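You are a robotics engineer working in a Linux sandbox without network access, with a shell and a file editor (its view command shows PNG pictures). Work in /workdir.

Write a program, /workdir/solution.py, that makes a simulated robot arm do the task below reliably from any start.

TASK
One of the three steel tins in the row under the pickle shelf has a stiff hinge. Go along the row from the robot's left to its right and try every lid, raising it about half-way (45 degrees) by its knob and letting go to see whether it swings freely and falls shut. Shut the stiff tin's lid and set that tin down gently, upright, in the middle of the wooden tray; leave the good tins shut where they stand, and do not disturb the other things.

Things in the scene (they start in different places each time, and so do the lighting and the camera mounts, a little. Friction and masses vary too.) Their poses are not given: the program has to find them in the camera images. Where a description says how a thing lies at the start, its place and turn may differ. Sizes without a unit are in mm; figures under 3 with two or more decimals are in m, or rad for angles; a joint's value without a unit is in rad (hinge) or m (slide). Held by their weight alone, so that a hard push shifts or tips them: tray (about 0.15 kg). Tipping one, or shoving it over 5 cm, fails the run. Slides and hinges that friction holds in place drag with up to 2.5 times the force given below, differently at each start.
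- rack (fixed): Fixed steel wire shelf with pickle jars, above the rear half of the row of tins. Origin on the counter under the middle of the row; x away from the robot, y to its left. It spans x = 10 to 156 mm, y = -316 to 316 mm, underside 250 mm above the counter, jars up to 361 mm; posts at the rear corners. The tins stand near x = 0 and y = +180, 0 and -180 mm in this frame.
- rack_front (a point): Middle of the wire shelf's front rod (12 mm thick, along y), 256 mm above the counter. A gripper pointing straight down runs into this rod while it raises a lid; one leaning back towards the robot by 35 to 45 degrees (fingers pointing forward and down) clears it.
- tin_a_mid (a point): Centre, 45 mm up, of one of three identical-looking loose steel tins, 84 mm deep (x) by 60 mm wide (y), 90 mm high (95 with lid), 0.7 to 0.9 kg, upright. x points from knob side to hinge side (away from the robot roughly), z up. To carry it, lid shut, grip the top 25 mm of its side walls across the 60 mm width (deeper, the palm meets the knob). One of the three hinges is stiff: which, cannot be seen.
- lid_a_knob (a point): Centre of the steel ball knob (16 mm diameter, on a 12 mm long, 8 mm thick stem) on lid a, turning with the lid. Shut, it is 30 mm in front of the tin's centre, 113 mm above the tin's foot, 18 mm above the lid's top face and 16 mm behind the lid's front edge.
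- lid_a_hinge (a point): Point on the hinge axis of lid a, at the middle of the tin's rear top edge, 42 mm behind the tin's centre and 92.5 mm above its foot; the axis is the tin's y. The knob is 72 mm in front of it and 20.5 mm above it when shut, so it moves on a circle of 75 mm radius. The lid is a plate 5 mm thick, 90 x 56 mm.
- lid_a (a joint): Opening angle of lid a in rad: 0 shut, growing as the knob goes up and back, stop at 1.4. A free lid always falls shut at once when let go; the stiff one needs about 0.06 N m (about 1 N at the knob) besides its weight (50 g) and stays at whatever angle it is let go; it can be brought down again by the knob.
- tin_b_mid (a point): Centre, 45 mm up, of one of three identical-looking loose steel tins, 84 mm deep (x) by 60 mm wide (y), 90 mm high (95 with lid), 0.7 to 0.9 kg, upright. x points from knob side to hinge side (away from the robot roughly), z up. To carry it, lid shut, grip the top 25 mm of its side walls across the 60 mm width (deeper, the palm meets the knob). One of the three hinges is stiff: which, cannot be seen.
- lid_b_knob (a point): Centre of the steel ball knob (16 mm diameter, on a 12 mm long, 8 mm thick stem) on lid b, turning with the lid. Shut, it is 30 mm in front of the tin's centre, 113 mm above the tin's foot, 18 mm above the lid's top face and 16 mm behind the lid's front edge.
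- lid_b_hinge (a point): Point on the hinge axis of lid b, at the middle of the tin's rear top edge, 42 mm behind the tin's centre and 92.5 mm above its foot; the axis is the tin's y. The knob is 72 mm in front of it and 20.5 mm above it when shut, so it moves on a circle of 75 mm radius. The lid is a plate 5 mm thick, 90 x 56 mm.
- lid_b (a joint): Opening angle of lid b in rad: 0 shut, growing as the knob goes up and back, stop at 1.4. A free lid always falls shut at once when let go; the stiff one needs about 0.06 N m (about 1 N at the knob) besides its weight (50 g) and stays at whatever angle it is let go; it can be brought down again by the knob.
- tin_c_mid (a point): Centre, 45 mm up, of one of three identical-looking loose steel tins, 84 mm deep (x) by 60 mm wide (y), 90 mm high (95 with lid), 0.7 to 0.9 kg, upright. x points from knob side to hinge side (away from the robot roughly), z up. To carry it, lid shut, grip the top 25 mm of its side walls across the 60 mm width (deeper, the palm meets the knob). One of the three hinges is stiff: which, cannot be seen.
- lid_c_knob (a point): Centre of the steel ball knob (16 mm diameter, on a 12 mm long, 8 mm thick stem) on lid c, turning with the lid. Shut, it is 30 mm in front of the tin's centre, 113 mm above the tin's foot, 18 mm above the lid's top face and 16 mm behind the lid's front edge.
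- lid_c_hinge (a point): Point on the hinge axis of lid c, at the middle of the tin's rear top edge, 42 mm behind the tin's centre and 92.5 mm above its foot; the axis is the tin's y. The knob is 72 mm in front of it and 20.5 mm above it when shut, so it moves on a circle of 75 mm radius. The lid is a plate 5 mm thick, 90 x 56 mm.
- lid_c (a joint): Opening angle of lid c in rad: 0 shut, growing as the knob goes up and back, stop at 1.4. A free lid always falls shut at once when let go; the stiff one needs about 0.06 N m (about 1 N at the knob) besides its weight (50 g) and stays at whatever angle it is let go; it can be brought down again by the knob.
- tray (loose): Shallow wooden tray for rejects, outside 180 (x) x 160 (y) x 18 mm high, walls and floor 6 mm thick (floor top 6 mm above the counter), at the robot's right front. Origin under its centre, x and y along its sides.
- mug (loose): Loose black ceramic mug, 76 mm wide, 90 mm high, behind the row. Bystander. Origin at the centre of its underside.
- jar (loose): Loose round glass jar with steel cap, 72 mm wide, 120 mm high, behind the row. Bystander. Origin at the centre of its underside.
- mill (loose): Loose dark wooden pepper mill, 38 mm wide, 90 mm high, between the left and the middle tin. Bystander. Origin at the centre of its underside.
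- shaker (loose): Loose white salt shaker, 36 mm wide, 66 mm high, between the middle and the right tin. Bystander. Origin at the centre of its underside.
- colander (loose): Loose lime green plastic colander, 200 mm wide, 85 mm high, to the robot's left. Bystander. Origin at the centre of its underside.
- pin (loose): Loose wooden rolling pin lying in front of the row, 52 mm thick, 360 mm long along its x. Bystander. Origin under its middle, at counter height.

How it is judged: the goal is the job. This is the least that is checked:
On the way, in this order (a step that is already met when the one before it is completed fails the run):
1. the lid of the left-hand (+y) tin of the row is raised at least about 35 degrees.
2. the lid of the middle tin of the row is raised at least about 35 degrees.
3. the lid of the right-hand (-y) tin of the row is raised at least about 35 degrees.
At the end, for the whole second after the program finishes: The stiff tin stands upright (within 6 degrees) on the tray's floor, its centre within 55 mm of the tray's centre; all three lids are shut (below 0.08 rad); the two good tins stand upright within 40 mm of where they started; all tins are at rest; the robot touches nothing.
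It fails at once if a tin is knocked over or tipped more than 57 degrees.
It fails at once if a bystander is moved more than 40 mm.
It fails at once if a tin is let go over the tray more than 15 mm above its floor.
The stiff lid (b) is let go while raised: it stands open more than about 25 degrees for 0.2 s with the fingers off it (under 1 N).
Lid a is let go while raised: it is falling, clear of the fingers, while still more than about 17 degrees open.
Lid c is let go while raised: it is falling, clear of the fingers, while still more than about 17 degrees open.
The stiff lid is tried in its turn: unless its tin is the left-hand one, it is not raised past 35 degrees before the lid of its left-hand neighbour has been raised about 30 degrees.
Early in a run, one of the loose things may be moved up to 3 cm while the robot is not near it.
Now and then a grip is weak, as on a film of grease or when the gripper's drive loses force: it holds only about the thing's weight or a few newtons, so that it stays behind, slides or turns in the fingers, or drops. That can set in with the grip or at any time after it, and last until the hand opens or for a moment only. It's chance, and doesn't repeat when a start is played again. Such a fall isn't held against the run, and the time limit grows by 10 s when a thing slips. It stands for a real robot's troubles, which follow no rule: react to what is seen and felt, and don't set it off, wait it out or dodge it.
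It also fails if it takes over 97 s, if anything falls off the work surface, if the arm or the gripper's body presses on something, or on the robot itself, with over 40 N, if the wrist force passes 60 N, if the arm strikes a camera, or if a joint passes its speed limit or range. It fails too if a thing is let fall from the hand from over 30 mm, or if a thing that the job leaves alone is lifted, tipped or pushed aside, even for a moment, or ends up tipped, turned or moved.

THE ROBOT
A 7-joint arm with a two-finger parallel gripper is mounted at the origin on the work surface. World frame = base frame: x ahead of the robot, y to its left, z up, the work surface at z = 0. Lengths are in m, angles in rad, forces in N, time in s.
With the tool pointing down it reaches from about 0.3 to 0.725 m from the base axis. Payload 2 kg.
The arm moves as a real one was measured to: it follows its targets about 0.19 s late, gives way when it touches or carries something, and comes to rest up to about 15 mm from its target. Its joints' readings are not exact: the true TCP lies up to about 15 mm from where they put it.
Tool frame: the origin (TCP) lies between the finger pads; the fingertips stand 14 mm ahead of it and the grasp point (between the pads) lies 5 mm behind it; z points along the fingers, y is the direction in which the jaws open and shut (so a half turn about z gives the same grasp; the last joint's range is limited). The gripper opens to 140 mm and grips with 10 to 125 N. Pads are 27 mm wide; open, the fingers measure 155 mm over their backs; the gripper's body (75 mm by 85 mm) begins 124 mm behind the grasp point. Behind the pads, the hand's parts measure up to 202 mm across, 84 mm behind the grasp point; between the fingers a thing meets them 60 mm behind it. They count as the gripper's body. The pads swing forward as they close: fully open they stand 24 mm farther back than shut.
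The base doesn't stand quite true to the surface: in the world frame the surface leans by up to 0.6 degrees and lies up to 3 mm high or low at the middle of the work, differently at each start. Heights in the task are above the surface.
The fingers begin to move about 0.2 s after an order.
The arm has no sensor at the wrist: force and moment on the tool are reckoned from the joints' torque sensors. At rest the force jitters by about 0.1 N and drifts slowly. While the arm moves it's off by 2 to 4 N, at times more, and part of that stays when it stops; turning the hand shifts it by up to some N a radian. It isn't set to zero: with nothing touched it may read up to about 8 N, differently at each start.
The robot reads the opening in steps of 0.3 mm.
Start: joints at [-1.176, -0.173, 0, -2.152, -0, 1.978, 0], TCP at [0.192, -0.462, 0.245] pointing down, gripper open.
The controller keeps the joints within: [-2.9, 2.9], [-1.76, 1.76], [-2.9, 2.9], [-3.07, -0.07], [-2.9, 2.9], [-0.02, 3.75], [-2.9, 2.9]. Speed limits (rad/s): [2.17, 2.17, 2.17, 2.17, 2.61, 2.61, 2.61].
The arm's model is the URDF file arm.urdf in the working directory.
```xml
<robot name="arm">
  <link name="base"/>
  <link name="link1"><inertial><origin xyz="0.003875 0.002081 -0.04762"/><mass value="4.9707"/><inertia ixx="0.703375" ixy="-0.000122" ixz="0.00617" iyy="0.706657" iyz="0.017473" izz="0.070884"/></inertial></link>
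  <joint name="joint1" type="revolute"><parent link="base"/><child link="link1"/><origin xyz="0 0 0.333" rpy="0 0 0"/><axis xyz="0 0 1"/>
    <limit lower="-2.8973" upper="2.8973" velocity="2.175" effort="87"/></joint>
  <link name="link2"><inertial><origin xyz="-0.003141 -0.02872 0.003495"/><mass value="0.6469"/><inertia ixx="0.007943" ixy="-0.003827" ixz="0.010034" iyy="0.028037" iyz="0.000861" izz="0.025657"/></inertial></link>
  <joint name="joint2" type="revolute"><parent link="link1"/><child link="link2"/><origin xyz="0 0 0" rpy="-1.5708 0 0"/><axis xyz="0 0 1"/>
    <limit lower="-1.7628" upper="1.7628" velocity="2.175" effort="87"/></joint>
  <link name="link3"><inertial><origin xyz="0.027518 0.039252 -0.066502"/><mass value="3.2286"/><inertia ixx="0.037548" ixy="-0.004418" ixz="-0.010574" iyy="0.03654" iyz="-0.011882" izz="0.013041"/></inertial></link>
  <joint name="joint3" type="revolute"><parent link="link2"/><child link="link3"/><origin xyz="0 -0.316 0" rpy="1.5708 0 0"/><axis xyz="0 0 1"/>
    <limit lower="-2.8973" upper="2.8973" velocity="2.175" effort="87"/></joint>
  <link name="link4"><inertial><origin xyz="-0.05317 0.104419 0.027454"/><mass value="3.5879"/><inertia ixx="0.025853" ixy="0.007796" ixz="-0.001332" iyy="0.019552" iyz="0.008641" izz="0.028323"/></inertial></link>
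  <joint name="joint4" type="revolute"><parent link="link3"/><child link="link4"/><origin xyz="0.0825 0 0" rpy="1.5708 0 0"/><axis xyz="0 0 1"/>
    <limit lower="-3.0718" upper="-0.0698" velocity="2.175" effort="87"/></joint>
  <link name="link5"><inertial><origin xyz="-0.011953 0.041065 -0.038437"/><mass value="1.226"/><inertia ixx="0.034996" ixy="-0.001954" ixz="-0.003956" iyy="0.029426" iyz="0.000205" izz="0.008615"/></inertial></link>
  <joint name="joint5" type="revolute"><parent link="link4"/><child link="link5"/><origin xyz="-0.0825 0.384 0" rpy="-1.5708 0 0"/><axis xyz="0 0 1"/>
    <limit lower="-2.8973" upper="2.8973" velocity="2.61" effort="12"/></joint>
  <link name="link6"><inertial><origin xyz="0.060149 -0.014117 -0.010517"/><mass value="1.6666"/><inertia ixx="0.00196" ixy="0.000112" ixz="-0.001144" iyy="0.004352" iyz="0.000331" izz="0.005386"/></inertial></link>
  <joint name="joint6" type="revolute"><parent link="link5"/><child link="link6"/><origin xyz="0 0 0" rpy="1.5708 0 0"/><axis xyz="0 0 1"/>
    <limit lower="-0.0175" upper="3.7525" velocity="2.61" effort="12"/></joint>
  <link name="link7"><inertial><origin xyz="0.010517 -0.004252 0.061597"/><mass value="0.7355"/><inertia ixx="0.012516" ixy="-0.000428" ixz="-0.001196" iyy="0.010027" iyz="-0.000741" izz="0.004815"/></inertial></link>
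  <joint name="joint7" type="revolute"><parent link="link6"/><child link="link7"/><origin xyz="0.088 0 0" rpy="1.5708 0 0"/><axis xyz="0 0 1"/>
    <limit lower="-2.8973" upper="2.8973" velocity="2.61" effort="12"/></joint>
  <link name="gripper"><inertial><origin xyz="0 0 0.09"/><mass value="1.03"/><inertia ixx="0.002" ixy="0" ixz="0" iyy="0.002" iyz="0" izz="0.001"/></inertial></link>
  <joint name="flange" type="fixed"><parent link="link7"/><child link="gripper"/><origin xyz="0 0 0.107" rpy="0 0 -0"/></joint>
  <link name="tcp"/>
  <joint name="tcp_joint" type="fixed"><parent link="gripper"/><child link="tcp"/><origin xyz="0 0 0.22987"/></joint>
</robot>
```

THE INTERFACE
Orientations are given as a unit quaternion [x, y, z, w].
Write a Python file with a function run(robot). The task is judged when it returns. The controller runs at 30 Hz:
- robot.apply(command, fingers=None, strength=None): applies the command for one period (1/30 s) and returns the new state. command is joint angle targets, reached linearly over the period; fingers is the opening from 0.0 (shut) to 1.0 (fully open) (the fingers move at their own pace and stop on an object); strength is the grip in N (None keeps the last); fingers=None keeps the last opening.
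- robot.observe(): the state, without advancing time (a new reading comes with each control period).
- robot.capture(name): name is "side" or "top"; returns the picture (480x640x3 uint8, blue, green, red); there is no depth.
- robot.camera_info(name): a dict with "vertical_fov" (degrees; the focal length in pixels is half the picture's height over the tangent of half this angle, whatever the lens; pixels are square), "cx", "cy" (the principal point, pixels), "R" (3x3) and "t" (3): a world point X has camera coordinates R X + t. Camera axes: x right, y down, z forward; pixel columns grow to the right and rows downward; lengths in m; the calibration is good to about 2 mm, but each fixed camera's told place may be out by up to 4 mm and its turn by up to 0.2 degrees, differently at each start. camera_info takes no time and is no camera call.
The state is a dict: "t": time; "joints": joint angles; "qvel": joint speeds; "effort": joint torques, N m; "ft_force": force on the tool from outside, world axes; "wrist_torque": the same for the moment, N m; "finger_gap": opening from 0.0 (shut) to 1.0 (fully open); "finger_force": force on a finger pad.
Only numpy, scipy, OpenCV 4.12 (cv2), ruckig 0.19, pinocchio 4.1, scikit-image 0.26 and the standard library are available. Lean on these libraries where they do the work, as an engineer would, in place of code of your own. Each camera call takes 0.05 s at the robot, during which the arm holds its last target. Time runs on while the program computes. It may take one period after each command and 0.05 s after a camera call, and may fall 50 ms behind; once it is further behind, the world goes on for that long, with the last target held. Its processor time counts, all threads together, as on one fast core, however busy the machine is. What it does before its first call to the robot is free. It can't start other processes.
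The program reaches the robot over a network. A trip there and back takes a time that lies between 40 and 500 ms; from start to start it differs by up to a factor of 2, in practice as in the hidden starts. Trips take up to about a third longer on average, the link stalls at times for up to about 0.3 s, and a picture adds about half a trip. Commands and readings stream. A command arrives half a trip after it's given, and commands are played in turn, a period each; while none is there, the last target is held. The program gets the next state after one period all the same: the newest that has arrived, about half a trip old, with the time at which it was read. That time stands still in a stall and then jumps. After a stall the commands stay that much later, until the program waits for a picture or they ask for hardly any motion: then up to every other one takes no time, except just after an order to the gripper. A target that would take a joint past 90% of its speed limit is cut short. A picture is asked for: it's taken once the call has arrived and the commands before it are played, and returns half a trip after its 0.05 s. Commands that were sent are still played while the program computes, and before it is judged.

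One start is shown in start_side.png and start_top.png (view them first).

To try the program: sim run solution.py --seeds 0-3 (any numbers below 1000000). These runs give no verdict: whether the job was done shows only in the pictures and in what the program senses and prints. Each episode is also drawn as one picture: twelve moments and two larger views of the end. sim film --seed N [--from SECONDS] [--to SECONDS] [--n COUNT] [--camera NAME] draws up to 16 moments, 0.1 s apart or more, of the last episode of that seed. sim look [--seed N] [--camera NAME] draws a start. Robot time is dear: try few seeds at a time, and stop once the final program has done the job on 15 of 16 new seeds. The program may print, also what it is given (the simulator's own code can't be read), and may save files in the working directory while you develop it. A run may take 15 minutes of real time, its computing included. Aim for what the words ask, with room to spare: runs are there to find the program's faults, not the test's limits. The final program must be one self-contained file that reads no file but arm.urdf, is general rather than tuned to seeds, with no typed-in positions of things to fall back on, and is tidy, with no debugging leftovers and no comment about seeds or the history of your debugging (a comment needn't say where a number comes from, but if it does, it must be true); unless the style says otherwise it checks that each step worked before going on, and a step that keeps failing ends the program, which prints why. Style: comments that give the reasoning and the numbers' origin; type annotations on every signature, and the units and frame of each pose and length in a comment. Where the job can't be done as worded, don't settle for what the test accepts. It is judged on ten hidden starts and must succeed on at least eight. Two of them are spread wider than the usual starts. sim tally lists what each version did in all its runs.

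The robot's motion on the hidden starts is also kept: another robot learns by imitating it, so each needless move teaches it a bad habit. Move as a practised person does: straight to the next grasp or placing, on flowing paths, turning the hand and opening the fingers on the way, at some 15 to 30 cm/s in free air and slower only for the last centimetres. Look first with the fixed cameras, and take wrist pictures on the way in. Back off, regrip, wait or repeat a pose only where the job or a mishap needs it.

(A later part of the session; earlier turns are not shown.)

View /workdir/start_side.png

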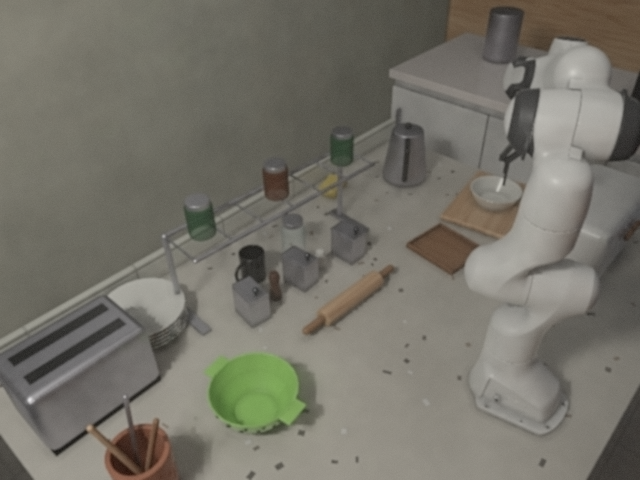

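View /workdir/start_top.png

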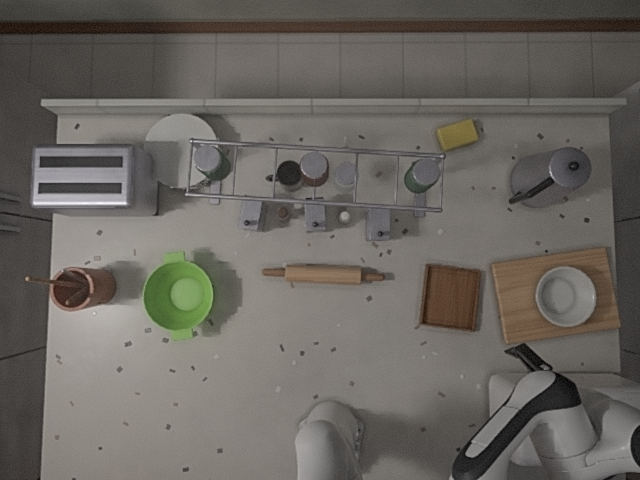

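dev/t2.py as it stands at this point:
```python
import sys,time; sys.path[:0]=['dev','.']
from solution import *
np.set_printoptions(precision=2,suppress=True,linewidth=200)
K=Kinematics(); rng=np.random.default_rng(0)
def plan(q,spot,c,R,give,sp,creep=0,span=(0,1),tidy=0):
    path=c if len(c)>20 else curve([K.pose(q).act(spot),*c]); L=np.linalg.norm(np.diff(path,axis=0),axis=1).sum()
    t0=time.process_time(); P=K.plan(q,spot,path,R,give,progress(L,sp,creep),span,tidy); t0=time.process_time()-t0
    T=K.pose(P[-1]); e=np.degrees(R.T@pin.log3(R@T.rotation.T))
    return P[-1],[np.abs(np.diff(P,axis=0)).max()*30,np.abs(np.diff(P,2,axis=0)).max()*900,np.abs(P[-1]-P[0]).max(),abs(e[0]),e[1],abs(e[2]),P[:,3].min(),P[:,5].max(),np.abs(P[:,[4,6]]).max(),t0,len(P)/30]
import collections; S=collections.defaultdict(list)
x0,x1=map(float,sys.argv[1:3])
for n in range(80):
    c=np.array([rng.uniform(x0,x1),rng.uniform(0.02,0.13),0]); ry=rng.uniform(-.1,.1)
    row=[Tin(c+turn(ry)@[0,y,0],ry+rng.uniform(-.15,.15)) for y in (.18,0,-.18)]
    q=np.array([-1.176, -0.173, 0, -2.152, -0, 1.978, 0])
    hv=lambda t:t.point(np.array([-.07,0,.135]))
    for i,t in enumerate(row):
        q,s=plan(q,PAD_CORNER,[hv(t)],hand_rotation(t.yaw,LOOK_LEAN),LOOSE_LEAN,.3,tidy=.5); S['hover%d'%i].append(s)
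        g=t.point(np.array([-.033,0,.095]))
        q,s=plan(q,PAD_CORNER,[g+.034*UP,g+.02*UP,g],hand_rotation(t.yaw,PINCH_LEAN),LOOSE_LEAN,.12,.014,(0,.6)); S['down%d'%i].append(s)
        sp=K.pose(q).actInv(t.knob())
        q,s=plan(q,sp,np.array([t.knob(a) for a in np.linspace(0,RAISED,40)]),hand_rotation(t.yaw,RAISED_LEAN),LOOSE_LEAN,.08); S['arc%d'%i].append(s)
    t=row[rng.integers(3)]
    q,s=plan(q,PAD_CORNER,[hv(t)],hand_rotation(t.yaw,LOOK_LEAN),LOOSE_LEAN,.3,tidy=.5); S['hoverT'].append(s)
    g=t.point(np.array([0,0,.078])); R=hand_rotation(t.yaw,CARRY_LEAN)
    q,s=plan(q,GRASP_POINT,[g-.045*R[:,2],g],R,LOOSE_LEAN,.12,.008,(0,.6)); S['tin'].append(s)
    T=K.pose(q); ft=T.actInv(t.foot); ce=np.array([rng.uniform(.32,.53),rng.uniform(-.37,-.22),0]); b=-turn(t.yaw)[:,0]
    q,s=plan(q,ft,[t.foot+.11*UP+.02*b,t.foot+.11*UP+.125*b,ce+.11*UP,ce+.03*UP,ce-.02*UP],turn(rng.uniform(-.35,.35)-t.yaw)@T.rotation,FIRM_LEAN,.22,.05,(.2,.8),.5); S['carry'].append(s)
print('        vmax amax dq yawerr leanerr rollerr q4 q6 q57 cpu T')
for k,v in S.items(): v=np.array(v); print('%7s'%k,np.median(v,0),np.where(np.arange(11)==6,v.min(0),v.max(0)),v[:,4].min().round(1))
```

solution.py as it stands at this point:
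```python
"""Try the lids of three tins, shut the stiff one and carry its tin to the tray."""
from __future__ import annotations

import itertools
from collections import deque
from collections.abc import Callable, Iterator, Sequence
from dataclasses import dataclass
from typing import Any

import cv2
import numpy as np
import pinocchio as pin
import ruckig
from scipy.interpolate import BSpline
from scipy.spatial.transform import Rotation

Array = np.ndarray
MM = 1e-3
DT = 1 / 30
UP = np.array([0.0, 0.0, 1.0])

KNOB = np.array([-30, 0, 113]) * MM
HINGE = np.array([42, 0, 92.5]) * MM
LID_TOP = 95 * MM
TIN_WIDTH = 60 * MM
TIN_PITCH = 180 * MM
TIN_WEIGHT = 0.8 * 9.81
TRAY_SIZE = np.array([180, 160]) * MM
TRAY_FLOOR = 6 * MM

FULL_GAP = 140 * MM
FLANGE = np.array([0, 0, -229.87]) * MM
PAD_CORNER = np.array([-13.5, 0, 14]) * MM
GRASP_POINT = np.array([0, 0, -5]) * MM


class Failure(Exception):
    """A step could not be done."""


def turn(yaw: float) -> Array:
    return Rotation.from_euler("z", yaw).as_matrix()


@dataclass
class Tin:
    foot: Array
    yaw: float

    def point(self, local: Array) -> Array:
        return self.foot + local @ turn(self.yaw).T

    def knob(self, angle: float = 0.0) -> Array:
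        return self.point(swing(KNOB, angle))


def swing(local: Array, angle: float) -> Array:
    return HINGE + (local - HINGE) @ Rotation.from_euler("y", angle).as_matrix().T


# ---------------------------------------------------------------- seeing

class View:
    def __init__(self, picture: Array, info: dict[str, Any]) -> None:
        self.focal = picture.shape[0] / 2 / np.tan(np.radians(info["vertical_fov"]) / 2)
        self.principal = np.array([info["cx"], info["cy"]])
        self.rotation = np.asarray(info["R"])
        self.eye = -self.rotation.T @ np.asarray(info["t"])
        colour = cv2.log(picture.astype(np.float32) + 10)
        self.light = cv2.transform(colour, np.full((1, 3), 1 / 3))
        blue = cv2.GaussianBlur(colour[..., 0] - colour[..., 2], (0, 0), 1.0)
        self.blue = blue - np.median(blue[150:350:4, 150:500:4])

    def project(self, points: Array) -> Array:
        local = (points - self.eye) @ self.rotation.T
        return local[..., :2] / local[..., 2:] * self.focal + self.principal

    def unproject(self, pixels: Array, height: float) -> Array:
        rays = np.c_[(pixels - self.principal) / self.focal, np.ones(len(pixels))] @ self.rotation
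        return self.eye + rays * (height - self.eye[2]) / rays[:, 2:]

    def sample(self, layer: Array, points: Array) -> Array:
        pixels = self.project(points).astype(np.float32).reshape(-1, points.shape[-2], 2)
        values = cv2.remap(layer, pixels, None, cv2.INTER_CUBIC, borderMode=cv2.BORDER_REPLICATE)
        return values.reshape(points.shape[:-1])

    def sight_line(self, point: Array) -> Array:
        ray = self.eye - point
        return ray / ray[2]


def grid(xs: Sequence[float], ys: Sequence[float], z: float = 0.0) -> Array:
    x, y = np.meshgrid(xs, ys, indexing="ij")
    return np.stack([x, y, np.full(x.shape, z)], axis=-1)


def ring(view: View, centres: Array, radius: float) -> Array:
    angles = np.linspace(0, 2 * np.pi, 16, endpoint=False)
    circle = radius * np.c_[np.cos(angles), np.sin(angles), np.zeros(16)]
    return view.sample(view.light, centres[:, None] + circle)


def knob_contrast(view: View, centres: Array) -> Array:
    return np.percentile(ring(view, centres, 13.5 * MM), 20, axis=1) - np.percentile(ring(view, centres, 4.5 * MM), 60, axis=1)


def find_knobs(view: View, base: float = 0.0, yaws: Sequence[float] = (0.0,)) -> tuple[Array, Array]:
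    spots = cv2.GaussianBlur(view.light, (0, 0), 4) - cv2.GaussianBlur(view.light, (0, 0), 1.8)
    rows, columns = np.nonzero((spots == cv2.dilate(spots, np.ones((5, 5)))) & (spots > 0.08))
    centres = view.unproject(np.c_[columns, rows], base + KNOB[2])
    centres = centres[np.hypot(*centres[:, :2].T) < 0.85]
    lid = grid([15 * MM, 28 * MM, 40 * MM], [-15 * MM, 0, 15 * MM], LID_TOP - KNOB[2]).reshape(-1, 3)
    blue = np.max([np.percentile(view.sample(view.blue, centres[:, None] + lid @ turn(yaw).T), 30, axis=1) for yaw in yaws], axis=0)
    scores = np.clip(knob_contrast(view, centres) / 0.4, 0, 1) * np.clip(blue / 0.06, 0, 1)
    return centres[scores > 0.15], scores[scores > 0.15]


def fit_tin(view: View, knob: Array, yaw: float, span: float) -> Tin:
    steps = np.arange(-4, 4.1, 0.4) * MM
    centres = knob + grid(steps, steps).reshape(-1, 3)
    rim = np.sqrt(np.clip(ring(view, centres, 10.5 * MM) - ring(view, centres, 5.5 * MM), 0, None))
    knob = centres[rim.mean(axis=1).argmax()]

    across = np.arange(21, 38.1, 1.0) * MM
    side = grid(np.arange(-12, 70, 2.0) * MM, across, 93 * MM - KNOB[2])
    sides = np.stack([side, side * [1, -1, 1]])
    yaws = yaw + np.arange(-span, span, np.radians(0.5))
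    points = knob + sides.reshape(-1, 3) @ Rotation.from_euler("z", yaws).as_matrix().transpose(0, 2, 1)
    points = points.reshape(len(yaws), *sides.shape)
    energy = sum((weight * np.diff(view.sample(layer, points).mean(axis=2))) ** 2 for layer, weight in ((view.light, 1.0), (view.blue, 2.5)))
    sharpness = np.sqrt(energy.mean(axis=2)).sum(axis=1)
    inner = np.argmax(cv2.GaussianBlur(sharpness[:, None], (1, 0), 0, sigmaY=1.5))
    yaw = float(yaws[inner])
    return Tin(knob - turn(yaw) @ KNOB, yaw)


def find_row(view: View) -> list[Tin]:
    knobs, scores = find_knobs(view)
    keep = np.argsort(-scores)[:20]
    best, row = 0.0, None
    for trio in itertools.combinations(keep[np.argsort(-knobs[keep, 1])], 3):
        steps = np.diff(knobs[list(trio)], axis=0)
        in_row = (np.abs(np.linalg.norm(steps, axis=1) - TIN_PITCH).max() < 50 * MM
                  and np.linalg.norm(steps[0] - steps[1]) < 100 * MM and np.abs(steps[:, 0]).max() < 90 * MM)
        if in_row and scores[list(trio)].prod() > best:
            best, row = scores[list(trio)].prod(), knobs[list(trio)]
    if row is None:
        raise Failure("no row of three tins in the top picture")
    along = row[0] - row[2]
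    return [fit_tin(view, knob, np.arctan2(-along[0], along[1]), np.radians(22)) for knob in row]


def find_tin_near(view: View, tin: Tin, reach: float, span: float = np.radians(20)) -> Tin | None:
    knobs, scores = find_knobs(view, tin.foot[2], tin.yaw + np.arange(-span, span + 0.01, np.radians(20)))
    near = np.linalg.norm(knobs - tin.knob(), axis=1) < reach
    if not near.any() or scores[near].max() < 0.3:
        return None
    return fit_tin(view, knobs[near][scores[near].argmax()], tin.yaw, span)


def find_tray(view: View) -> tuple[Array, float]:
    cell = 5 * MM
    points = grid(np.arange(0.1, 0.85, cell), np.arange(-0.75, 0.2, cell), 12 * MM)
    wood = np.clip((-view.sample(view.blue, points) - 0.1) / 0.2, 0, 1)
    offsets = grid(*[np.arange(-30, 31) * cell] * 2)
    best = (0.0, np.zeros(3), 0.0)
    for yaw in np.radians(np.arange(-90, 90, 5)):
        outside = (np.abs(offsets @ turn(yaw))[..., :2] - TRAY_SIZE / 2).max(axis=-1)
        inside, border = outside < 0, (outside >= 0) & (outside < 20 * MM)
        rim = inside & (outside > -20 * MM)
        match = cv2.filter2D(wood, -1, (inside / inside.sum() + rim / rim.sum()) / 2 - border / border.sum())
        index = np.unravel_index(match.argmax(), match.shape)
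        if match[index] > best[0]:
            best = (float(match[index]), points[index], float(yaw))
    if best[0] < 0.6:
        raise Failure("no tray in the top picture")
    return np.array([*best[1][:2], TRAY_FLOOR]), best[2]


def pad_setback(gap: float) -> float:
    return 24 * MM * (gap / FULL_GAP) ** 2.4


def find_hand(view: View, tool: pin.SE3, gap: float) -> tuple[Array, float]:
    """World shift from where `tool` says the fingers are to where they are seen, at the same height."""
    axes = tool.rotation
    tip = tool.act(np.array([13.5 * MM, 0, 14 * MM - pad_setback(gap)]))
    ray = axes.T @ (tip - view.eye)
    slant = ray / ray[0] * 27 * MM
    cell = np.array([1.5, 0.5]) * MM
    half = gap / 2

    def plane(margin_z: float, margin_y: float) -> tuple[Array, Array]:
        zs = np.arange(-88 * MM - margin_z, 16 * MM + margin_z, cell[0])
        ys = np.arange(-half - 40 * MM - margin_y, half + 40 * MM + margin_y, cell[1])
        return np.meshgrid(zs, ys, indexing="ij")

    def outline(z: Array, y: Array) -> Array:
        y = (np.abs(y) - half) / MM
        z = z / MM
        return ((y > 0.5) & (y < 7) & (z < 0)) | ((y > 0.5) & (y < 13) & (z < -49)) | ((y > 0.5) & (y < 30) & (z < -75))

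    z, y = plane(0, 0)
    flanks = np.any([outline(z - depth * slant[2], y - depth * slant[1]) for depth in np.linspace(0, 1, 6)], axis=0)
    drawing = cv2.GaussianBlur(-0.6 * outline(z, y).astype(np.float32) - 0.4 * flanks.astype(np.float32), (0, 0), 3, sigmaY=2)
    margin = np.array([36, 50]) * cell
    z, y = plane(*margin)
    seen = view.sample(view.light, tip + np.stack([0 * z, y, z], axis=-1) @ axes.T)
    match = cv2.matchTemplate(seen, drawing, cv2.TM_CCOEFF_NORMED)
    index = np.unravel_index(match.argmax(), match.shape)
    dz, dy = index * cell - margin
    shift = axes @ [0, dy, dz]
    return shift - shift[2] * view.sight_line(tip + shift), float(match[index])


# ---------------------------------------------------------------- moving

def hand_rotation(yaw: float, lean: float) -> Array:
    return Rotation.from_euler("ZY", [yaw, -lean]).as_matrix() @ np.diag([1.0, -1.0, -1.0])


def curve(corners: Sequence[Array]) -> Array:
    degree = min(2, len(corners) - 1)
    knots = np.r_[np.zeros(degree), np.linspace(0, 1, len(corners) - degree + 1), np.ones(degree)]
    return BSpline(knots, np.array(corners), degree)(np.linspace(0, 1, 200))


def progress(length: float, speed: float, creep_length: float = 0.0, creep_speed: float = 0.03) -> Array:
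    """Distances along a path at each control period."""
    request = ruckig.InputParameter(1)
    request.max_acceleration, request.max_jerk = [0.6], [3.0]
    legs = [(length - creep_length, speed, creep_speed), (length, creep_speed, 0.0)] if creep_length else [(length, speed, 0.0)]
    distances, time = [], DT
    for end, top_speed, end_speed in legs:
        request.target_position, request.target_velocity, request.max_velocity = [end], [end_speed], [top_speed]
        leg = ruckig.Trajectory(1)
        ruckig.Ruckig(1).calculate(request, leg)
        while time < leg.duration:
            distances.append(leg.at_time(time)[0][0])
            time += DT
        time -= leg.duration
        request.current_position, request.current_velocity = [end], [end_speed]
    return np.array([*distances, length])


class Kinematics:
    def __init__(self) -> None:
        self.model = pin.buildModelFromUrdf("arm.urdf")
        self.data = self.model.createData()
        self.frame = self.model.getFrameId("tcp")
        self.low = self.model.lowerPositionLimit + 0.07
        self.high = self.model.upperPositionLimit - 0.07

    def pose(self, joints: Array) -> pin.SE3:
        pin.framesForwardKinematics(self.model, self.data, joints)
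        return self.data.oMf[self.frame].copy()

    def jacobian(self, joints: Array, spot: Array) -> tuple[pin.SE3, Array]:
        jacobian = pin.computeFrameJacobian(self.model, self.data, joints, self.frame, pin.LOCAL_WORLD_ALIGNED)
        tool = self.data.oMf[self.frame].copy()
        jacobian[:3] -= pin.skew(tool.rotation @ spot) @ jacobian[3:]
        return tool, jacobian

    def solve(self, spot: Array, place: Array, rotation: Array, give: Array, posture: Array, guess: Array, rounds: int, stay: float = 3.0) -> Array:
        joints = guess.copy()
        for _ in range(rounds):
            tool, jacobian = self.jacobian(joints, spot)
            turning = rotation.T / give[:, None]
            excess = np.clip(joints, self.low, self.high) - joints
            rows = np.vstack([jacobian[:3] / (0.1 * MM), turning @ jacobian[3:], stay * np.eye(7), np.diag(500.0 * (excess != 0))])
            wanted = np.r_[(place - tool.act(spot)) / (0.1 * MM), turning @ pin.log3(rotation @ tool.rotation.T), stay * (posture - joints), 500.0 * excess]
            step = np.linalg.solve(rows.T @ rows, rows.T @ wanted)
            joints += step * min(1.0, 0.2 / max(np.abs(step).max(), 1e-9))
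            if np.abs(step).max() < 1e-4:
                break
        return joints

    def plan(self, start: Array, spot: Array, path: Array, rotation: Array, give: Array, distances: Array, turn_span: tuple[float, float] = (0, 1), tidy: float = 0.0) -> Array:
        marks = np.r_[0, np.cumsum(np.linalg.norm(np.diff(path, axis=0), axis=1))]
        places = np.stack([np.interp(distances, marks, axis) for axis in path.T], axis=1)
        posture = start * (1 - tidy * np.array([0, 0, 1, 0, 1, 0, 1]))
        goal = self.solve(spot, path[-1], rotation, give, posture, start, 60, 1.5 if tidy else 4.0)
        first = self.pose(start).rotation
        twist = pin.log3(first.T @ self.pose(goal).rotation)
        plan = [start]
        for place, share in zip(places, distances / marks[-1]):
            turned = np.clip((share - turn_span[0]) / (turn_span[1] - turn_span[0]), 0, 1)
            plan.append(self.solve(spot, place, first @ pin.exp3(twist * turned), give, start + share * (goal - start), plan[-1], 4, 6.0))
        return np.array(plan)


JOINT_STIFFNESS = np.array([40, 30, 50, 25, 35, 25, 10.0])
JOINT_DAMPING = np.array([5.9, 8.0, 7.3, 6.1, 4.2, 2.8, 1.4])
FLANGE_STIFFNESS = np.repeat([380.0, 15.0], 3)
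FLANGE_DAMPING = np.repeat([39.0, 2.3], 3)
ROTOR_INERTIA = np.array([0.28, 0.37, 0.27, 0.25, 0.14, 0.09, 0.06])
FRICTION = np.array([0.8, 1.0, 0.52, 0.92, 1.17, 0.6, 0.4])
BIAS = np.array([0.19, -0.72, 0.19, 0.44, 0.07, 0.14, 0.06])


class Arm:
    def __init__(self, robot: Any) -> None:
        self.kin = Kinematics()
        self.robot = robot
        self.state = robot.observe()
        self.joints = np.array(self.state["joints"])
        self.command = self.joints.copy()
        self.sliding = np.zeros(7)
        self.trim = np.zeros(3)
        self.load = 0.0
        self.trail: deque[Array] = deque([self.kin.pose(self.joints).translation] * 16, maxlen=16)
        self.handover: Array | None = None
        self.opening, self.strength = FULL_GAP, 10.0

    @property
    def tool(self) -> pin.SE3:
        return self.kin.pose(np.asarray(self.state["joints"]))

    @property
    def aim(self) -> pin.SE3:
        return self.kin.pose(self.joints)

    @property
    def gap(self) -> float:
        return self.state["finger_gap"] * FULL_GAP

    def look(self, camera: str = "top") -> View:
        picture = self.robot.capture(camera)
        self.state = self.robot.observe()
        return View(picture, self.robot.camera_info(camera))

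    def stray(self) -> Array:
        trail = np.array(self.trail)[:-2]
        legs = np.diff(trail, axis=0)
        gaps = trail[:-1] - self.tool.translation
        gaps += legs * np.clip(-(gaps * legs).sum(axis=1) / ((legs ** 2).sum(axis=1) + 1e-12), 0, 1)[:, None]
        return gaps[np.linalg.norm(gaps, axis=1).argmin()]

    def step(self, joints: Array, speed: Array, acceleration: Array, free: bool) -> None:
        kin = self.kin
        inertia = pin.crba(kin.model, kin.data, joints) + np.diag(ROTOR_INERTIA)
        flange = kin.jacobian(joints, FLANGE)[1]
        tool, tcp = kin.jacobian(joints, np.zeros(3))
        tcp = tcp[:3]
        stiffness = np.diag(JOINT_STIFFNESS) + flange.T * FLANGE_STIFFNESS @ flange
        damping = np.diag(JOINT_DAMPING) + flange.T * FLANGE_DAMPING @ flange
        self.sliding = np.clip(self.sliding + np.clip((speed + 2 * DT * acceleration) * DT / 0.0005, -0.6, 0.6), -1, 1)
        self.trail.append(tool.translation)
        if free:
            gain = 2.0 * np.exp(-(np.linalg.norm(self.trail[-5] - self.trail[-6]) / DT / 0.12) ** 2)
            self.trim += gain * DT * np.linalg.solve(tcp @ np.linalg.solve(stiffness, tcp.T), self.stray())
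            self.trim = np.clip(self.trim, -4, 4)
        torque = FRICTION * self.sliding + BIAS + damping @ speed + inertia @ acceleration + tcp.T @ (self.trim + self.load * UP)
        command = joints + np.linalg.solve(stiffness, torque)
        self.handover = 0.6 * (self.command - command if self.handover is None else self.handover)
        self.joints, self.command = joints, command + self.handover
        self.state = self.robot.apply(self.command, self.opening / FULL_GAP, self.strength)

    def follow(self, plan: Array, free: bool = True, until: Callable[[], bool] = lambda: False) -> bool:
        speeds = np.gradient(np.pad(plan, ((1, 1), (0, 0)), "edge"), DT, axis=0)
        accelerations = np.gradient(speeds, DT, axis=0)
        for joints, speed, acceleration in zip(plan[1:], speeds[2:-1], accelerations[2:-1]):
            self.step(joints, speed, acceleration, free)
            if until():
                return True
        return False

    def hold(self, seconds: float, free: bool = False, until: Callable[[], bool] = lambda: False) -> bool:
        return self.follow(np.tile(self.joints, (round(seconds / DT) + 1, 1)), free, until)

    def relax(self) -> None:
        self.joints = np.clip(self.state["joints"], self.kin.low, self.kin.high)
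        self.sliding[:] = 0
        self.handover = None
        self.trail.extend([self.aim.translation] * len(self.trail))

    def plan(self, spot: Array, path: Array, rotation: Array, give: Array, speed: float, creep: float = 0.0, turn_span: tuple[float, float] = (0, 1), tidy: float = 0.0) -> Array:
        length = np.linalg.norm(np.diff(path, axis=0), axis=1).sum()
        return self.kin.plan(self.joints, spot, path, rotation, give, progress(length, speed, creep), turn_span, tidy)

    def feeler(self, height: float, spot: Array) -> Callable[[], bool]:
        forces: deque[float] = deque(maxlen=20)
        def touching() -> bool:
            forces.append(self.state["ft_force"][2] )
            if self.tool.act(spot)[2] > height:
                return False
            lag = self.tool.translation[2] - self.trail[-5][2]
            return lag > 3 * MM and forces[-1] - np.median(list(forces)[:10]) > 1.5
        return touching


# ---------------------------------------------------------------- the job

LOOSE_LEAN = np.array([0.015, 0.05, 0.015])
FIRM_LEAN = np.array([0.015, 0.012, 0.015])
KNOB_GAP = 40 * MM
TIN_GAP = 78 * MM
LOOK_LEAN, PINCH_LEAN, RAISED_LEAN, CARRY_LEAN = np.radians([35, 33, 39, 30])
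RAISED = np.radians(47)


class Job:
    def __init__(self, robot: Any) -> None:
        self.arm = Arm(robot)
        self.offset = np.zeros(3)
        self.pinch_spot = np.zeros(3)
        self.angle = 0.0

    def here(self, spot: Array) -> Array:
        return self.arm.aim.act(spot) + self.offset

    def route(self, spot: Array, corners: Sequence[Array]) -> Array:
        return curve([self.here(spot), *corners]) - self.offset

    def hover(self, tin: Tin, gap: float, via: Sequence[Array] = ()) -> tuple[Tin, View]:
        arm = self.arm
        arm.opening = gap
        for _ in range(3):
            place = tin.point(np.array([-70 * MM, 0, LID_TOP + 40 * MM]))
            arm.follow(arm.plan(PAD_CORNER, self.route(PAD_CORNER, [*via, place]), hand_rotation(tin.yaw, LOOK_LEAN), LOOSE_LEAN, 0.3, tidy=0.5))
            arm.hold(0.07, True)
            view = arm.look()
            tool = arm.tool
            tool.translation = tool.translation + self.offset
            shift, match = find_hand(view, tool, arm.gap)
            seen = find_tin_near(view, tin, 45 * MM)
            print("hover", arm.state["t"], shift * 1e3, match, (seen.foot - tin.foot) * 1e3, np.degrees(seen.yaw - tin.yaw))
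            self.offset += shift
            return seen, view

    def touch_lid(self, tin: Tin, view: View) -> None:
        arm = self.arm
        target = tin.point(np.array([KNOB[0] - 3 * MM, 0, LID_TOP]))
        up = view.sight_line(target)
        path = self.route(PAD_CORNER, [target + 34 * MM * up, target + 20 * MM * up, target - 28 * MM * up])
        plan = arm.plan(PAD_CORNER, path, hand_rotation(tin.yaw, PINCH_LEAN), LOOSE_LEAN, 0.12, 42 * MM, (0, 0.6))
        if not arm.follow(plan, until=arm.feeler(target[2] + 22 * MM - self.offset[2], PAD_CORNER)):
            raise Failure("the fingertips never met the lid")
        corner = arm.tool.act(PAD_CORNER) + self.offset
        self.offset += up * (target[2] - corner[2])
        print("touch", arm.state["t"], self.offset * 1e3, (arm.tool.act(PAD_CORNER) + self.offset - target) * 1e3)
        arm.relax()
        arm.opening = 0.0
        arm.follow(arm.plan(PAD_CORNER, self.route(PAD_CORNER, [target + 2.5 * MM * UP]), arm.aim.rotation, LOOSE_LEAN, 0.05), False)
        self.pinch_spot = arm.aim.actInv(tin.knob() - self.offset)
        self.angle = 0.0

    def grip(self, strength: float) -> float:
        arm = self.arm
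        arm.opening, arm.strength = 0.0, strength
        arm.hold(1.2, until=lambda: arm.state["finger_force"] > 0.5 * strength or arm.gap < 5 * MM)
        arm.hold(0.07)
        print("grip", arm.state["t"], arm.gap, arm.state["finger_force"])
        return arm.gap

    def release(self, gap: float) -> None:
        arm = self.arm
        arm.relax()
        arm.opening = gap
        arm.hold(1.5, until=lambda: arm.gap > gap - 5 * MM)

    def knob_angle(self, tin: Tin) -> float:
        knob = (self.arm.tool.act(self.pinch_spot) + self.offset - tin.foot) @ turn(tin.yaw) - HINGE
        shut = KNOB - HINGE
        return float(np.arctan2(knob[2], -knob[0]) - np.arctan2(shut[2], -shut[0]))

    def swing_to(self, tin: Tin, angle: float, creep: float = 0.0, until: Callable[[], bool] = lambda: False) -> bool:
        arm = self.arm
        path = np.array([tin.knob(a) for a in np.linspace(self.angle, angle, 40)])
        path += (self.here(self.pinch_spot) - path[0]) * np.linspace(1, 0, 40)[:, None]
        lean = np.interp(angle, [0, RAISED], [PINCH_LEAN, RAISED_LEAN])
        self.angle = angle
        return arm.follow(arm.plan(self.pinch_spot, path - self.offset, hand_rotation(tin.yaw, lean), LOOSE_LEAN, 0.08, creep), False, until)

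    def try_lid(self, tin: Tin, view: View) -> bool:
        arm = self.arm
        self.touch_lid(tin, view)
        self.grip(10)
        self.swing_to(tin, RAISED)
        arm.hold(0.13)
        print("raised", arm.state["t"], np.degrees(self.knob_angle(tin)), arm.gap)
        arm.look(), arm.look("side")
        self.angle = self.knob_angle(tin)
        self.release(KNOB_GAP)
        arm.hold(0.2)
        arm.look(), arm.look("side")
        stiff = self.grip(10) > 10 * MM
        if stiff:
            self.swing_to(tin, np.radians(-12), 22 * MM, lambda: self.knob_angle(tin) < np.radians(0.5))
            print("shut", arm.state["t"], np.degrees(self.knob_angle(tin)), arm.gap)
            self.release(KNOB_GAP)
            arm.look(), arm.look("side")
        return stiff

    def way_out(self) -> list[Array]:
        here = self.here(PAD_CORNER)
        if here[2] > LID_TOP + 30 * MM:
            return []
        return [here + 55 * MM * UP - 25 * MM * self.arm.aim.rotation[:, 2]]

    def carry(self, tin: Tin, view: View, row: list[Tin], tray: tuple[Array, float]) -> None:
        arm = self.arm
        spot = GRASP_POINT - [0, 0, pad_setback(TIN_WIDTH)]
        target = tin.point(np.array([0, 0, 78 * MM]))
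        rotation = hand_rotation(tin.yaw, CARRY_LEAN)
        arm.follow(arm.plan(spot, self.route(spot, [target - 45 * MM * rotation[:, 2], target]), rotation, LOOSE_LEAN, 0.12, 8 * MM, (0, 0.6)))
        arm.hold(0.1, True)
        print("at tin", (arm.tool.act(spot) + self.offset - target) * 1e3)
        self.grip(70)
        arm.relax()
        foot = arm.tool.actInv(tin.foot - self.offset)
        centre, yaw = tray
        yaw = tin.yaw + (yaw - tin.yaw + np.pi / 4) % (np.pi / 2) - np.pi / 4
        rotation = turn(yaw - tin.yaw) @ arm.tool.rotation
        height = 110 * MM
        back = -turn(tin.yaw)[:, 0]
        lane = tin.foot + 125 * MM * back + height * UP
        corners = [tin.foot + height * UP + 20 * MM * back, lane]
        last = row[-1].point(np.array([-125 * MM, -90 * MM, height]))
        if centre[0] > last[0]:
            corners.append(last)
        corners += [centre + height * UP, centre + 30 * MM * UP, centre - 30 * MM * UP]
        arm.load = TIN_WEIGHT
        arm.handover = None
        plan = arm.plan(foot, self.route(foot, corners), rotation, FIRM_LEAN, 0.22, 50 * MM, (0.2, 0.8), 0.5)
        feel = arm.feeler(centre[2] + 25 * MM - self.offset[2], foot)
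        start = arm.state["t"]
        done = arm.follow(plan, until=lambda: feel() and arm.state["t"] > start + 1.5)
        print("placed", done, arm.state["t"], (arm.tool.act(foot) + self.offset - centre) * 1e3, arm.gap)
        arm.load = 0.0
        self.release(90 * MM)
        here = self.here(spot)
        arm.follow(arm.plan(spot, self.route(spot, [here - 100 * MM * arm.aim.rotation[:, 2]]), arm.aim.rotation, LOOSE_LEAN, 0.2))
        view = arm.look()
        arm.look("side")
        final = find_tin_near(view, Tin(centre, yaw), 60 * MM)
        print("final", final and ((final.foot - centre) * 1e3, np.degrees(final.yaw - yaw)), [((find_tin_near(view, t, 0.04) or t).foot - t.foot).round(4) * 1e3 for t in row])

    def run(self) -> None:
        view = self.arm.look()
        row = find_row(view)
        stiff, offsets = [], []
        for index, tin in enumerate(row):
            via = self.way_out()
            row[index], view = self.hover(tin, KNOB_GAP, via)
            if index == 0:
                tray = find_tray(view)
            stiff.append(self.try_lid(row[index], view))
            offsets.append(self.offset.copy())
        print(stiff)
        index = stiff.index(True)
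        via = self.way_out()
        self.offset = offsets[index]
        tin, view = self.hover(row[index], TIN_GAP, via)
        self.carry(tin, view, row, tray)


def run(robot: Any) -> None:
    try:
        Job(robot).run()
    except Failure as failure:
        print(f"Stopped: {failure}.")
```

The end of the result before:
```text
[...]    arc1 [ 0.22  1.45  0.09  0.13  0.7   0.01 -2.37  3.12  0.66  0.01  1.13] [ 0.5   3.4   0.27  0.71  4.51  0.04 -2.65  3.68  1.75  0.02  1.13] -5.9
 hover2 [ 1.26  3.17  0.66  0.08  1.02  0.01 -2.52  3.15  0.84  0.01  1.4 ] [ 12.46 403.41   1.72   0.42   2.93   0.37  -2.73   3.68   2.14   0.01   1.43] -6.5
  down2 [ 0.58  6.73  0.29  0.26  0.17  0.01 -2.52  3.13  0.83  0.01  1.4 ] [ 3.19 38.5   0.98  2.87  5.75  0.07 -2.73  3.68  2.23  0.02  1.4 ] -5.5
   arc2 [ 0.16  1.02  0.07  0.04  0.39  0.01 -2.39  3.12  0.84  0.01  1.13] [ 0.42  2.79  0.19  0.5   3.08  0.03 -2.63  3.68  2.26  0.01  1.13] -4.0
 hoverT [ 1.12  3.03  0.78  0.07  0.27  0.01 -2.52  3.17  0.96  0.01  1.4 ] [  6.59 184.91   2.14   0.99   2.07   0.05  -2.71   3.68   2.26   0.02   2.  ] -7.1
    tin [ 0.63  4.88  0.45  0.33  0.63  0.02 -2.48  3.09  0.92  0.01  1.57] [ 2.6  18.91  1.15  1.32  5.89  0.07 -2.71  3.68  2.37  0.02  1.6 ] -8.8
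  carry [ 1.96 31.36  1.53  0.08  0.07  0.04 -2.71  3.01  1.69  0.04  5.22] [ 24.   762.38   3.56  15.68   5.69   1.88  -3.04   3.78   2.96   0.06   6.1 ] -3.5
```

```bash
cd /workdir; python - <<'E'
s=open('solution.py').read()
a=s.index("    def solve(self, spot"); b=s.index("JOINT_STIFFNESS =")
s=s[:a]+'''    def plan(self, start: Array, spot: Array, path: Array, rotation: Array, style: Style) -> CubicSpline:
        marks = np.r_[0, np.cumsum(np.linalg.norm(np.diff(path, axis=0), axis=1))]
        count = int(np.clip(marks[-1] / (8 * MM), 4, 32))
        shares = np.linspace(0, 1, count + 1)
        places = np.stack([np.interp(shares * marks[-1], marks, axis) for axis in path.T], axis=1)
        first = self.pose(start).rotation
        twist = pin.log3(rotation @ first.T)
        goals = [pin.exp3(twist * min(1.0, share / style.turned_by)) @ first for share in shares]
        slope, bend = (np.diff(np.eye(count + 1), order, axis=0) for order in (1, 2))
        smoothing = np.kron((count * slope.T @ slope + 0.02 * count ** 3 * bend.T @ bend) / style.travel ** 2, np.eye(7))
        joints = np.tile(start, (count + 1, 1))
        for _ in range(40):
            hessian, gradient = smoothing.copy(), -smoothing @ joints.ravel()
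            for knot in range(1, count + 1):
                tool, jacobian = self.jacobian(joints[knot], spot)
                give = np.array(style.give_at_end) if knot == count else np.array(style.give_on_way) * np.sqrt(count)
                side = goals[knot][:, 1]
                turning = np.array([[side[1], -side[0], 0], side, UP]) / give[:, None]
                excess = np.clip(joints[knot], self.low, self.high) - joints[knot]
                pull = 300.0 * (excess != 0)
                centring = style.centring * (knot == count) * np.array([0, 0, 1, 0, 1, 0, 0])
                rows = np.vstack([jacobian[:3] / (0.3 * MM), turning @ jacobian[3:], np.diag(pull), np.diag(centring)])
                errors = np.concatenate([(places[knot] - tool.act(spot)) / (0.3 * MM), turning @ pin.log3(goals[knot] @ tool.rotation.T), pull * excess, -centring * joints[knot]])
                block = slice(7 * knot, 7 * knot + 7)
                hessian[block, block] += rows.T @ rows
                gradient[block] += rows.T @ errors
            step = cho_solve(cho_factor(hessian[7:, 7:]), gradient[7:]).reshape(count, 7)
            joints[1:] += step * min(1.0, 0.25 / np.abs(step).max())
            if np.abs(step).max() < 0.005:
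                break
        self.its = _
        return CubicSpline(shares * marks[-1], joints)


'''+s[b:]
s=s.replace("class Kinematics:",'''@dataclass(frozen=True)
class Style:
    speed: float
    give_on_way: tuple[float, float, float]
    give_at_end: tuple[float, float, float]
    travel: float
    turned_by: float = 1.0
    centring: float = 0.0


TRANSIT = Style(0.30, (0.15, 0.10, 0.2), (0.015, 0.04, 0.015), 0.5, centring=1.5)
APPROACH = Style(0.12, (0.015, 0.05, 0.02), (0.02, 0.06, 0.02), 0.12, turned_by=0.7)
SWING = Style(0.08, (0.02, 0.06, 0.02), (0.02, 0.04, 0.02), 0.12)
CARRY = Style(0.22, (0.02, 0.03, 0.15), (0.004, 0.004, 0.15), 0.5, centring=1.0)


class Kinematics:''')
s=s.replace("from scipy.interpolate import BSpline","from scipy.interpolate import BSpline, CubicSpline\nfrom scipy.linalg import cho_factor, cho_solve")
a=s.index("    def plan(self, spot: Array, path"); b=s.index("    def feeler")
s=s[:a]+'''    def plan(self, spot: Array, path: Array, rotation: Array, style: Style, creep: float = 0.0) -> Array:
        joints = self.kin.plan(self.joints, spot, path, rotation, style)
        speed = min(style.speed, 1.3 / np.abs(joints(joints.x, 1)).max())
        return joints(np.r_[0, progress(joints.x[-1], speed, creep)])

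'''+s[b:]
s=s.replace("LOOSE_LEAN, 0.3, tidy=0.5","TRANSIT").replace("LOOSE_LEAN, 0.12, 42 * MM, (0, 0.6)","APPROACH, 42 * MM").replace("LOOSE_LEAN, 0.05","APPROACH").replace("LOOSE_LEAN, 0.08,","SWING,").replace("LOOSE_LEAN, 0.12, 8 * MM, (0, 0.6)","APPROACH, 8 * MM").replace("FIRM_LEAN, 0.22, 50 * MM, (0.2, 0.8), 0.5","CARRY, 50 * MM").replace("LOOSE_LEAN, 0.2","APPROACH")
s=s.replace("LOOSE_LEAN = np.array([0.015, 0.05, 0.015])\nFIRM_LEAN = np.array([0.015, 0.012, 0.015])\n","").replace("[35, 33, 39, 30]","[36, 33, 39, 29]")
open('solution.py','w').write(s)
t=open('dev/t2.py').read()
t=t.replace("def plan(q,spot,c,R,give,sp,creep=0,span=(0,1),tidy=0):","def plan(q,spot,c,R,st,creep=0):")
t=t.replace("P=K.plan(q,spot,path,R,give,progress(L,sp,creep),span,tidy);","J=K.plan(q,spot,path,R,st); P=J(np.r_[0,progress(L,min(st.speed,1.3/np.abs(J(J.x,1)).max()),creep)]);")
t=t.replace("T=K.pose(P[-1]); e=np.degrees(R.T@pin.log3(R@T.rotation.T))","T=K.pose(P[-1]); sd=R[:,1]; e=np.degrees(np.array([UP,sd,[sd[1],-sd[0],0]])@pin.log3(R@T.rotation.T))")
t=t.replace("t0,len(P)/30]","t0,len(P)/30,K.its,np.linalg.norm(T.act(spot)-path[-1])*1e3]").replace("np.arange(11)","np.arange(13)")
t=t.replace("LOOSE_LEAN,.3,tidy=.5","TRANSIT").replace("LOOSE_LEAN,.12,.014,(0,.6)","APPROACH,.014").replace("LOOSE_LEAN,.08","SWING").replace("LOOSE_LEAN,.12,.008,(0,.6)","APPROACH,.008").replace("FIRM_LEAN,.22,.05,(.2,.8),.5","CARRY,.05").replace("range(80)","range(50)")
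open('dev/t2.py','w').write(t)
E
export OMP_NUM_THREADS=1; python dev/t2.py 0.53 0.63; python dev/t2.py 0.45 0.50;python dev/t2.py 0.63 0.72
```

```text
        vmax amax dq yawerr leanerr rollerr q4 q6 q57 cpu T
 hover0 [ 0.85  2.03  1.17  0.07  2.18  0.11 -2.69  2.96  0.58  0.06  3.33 27.    0.03] [ 1.02  2.41  1.67  0.2   4.46  0.28 -2.93  3.12  1.31  0.1   3.6  39.    0.5 ] 0.6
  down0 [ 0.73  3.72  0.36  0.3   0.3   0.41 -2.65  3.04  0.62  0.    1.4   5.    0.04] [ 1.24  6.35  0.63  1.72 11.53  2.98 -2.91  3.14  1.38  0.02  1.4  39.    8.86] -2.2
   arc0 [ 0.22  1.42  0.07  0.07  0.22  0.1  -2.52  3.04  0.65  0.    1.13  2.    0.02] [ 0.34  2.21  0.23  1.2   8.24  1.58 -2.77  3.17  1.42  0.    1.13  5.    0.04] -0.4
 hover1 [ 1.21  3.63  0.97  0.22  0.36  0.27 -2.84  3.15  0.65  0.01  1.53  7.    0.01] [ 1.3   5.13  1.5   0.46  3.81  0.6  -3.    3.54  1.42  0.06  1.87 33.    0.01] -5.4
  down1 [ 0.51  2.71  0.26  0.38  1.2   0.62 -2.84  3.21  0.42  0.    1.4   4.    0.01] [ 1.05  5.53  0.52  3.03  5.52  4.23 -3.    3.54  1.45  0.02  1.4  39.   15.38] -3.2
   arc1 [ 0.14  0.91  0.06  0.34  1.01  0.45 -2.72  3.24  0.36  0.    1.13  2.    0.01] [ 0.28  1.86  0.17  1.48  4.7   1.85 -2.89  3.38  1.5   0.    1.13  5.    0.05] -2.5
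 hover2 [ 1.15  2.46  0.8   0.16  1.2   0.17 -2.78  3.24  0.76  0.01  1.43  6.    0.  ] [ 1.29  4.54  1.46  0.6   3.52  0.8  -3.    3.68  1.99  0.04  1.7  33.    0.01] -5.3
  down2 [ 0.51  2.72  0.26  0.43  2.36  0.72 -2.78  3.12  0.76  0.    1.4   4.    0.02] [ 1.    5.08  0.51  2.77  9.86  4.84 -3.    3.68  2.    0.01  1.4  39.   21.89] -6.0
   arc2 [ 0.15  0.96  0.07  0.33  2.63  0.41 -2.63  3.12  0.77  0.    1.13  2.    0.01] [ 0.34  1.99  0.24  2.12  7.68  2.72 -2.88  3.65  2.01  0.01  1.13 17.    0.06] -4.1
 hoverT [ 0.96  2.29  0.67  0.15  0.21  0.17 -2.8   3.18  0.79  0.01  1.4   6.    0.  ] [ 1.3   4.75  2.06  0.41  2.3   0.54 -3.    3.68  2.01  0.04  2.27 17.    0.01] -5.2
    tin [ 0.59  2.89  0.49  0.91 -1.79  1.4  -2.78  3.17  0.68  0.01  1.57  8.5   0.03] [ 1.27  6.15  0.91  4.07 12.87  6.63 -3.    3.68  1.9   0.04  1.6  39.   24.89] -11.7
  carry [ 0.86  2.75  0.85 25.98  0.05  0.01 -2.86  3.28  1.02  0.03  5.17 10.    0.01] [ 1.12  9.47  2.14 82.42  0.54  0.77 -3.    3.69  2.1   0.09  7.37 39.    6.09] 0.0
        vmax amax dq yawerr leanerr rollerr q4 q6 q57 cpu T
 hover0 [ 0.96  2.44  1.16  0.04  2.18  0.09 -2.87  2.88  0.7   0.05  3.23 18.    0.03] [ 1.05  2.72  1.44  0.2   6.69  0.35 -3.    3.03  0.88  0.1   3.43 36.    0.03] 1.0
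  down0 [ 0.59  2.96  0.29  0.29  2.98  0.53 -2.87  3.    0.7   0.    1.4   3.    0.03] [ 0.75  3.69  0.39  0.68  4.42  1.22 -3.    3.13  0.88  0.01  1.4   6.    0.05] -0.4
   arc0 [ 0.22  1.41  0.09  0.13  1.3   0.22 -2.79  3.06  0.7   0.    1.13  2.    0.01] [ 0.25  1.58  0.11  0.47  2.31  0.65 -2.96  3.21  0.87  0.    1.13  2.    0.02] 0.0
 hover1 [ 1.25  3.85  1.16  0.16  7.19  0.18 -3.    3.06  1.01  0.02  1.57 11.    0.02] [ 1.28  5.02  1.55  0.28 11.59  0.42 -3.    3.21  1.14  0.04  1.8  17.    0.04] 0.5
  down1 [ 0.66  3.43  0.34  0.12  5.7   0.04 -3.    2.9   1.05  0.01  1.4   7.    0.02] [ 0.69  3.57  0.36  0.37  7.09  0.3  -3.    3.05  1.41  0.01  1.4   8.    0.03] 1.8
   arc1 [ 0.17  1.05  0.11  0.38  3.84  0.28 -2.91  2.99  1.13  0.    1.13  2.    0.01] [ 0.2   1.31  0.15  0.43  4.83  0.41 -2.96  3.13  1.55  0.    1.13  2.    0.02] 0.7
 hover2 [ 0.9   2.07  0.61  0.06  3.09  0.11 -3.    2.99  1.27  0.02  1.4   8.    0.01] [ 1.29  4.48  1.41  0.49 10.9   0.45 -3.    3.13  1.58  0.07  1.7  39.    8.31] 0.6
  down2 [ 0.58  3.05  0.3   0.04  3.58  0.17 -3.    2.83  1.32  0.    1.4   6.    0.02] [ 0.67  3.51  0.35  0.22  5.83  0.28 -3.    3.04  1.59  0.01  1.4   7.    0.03] 1.7
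   arc2 [ 0.16  1.08  0.08  0.11  2.98  0.06 -2.86  2.84  1.39  0.    1.13  2.    0.01] [ 0.19  1.22  0.13  0.26  4.29  0.17 -2.96  3.05  1.67  0.    1.13  2.    0.02] 1.5
 hoverT [ 1.02  2.36  0.8   0.13  2.66  0.12 -3.    2.85  1.39  0.02  1.4   9.    0.01] [ 1.3   3.88  1.81  0.56  8.85  0.55 -3.    3.1   1.67  0.1   2.1  39.    8.06] -0.5
    tin [ 0.71  3.34  0.61  0.46  2.72  0.51 -3.    2.88  1.28  0.01  1.57  9.    0.04] [ 0.86  4.19  0.73  3.4   5.96  5.68 -3.    3.44  1.79  0.04  1.57 39.   20.5 ] -4.8
  carry [ 0.97  3.82  1.11  4.7   0.02  0.01 -2.9   2.92  1.73  0.03  5.15  8.    0.01] [ 1.15 11.1   1.84 48.67  0.29  0.12 -3.    3.44  1.98  0.13  7.33 39.    0.15] 0.0
        vmax amax dq yawerr leanerr rollerr q4 q6 q57 cpu T
 hover0 [ 0.68  1.35  1.6   0.14  2.08  0.17 -2.56  2.77  1.    0.05  3.47 18.5   0.01] [ 1.14  2.42  1.79  1.81  4.17  2.26 -2.86  3.58  1.41  0.1   3.73 39.   10.63] -9.0
  down0 [ 0.44  2.34  0.2   0.19  0.68  0.2  -2.31  2.8   1.04  0.    1.4   2.    0.01] [ 1.14  5.86  0.56  1.    6.52  1.56 -2.63  3.59  1.48  0.01  1.43 11.    0.05] -9.8
   arc0 [ 0.13  0.84  0.06  0.14  0.57  0.13 -2.18  2.82  1.06  0.    1.13  2.    0.01] [ 0.27  1.73  0.13  0.85  5.72  1.01 -2.51  3.59  1.52  0.    1.13  3.    0.02] -7.8
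 hover1 [ 0.78  1.8   0.52  0.12  0.78  0.12 -2.51  3.07  1.13  0.01  1.43  6.    0.  ] [ 1.3   3.8   1.26  0.4   3.11  0.5  -2.77  3.57  1.52  0.03  1.57 16.    0.04] -5.8
  down1 [ 0.64  3.26  0.31  0.2   0.26  0.24 -2.51  3.08  0.95  0.    1.4   3.    0.01] [ 1.26  6.5   0.63  1.01  3.65  1.42 -2.77  3.53  1.47  0.02  1.5  39.    0.24] -6.0
   arc1 [ 0.15  0.95  0.07  0.2   1.    0.2  -2.36  3.08  0.97  0.    1.13  2.    0.01] [ 0.2   1.37  0.08  0.44  2.93  0.56 -2.63  3.41  1.51  0.    1.13  3.    0.03] -4.8
 hover2 [ 0.8   2.01  0.54  0.08  0.74  0.1  -2.47  3.19  1.22  0.01  1.4   7.    0.01] [ 1.3   9.29  1.49  1.1   3.09  1.39 -2.65  3.68  2.03  0.07  1.77 39.    7.81] -6.9
  down2 [ 0.45  2.76  0.22  0.32 -3.33  0.37 -2.47  3.24  1.22  0.    1.4   3.    0.02] [ 1.08  7.8   0.69  2.93 10.89  4.12 -2.65  3.68  2.04  0.02  1.8  39.   19.14] -9.0
   arc2 [ 0.15  0.98  0.07  0.19 -1.89  0.31 -2.33  3.24  1.21  0.    1.13  2.    0.01] [ 0.3   1.77  0.2   1.15  7.2   1.29 -2.54  3.68  2.06  0.    1.13  5.    0.03] -6.5
 hoverT [ 0.79  2.14  0.68  0.08 -0.05  0.07 -2.45  3.27  1.22  0.01  1.4   5.    0.  ] [ 1.3   5.78  1.68  0.89  1.4   1.14 -2.67  3.68  2.1   0.1   2.03 39.    6.52] -6.7
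    tin [ 0.47  2.28  0.38  0.29 -3.18  0.43 -2.45  3.16  1.11  0.    1.57  4.    0.01] [ 1.24  7.54  1.01  4.26  7.5   7.26 -2.67  3.68  2.1   0.03  2.07 39.   21.78] -11.2
  carry [ 0.82  2.62  0.98 15.32  0.03  0.01 -2.75  3.42  1.67  0.03  5.23 11.    0.01] [ 1.23  4.93  2.46 63.11  0.95  0.84 -3.    3.69  2.24  0.1   6.1  39.    9.83] -0.0
```

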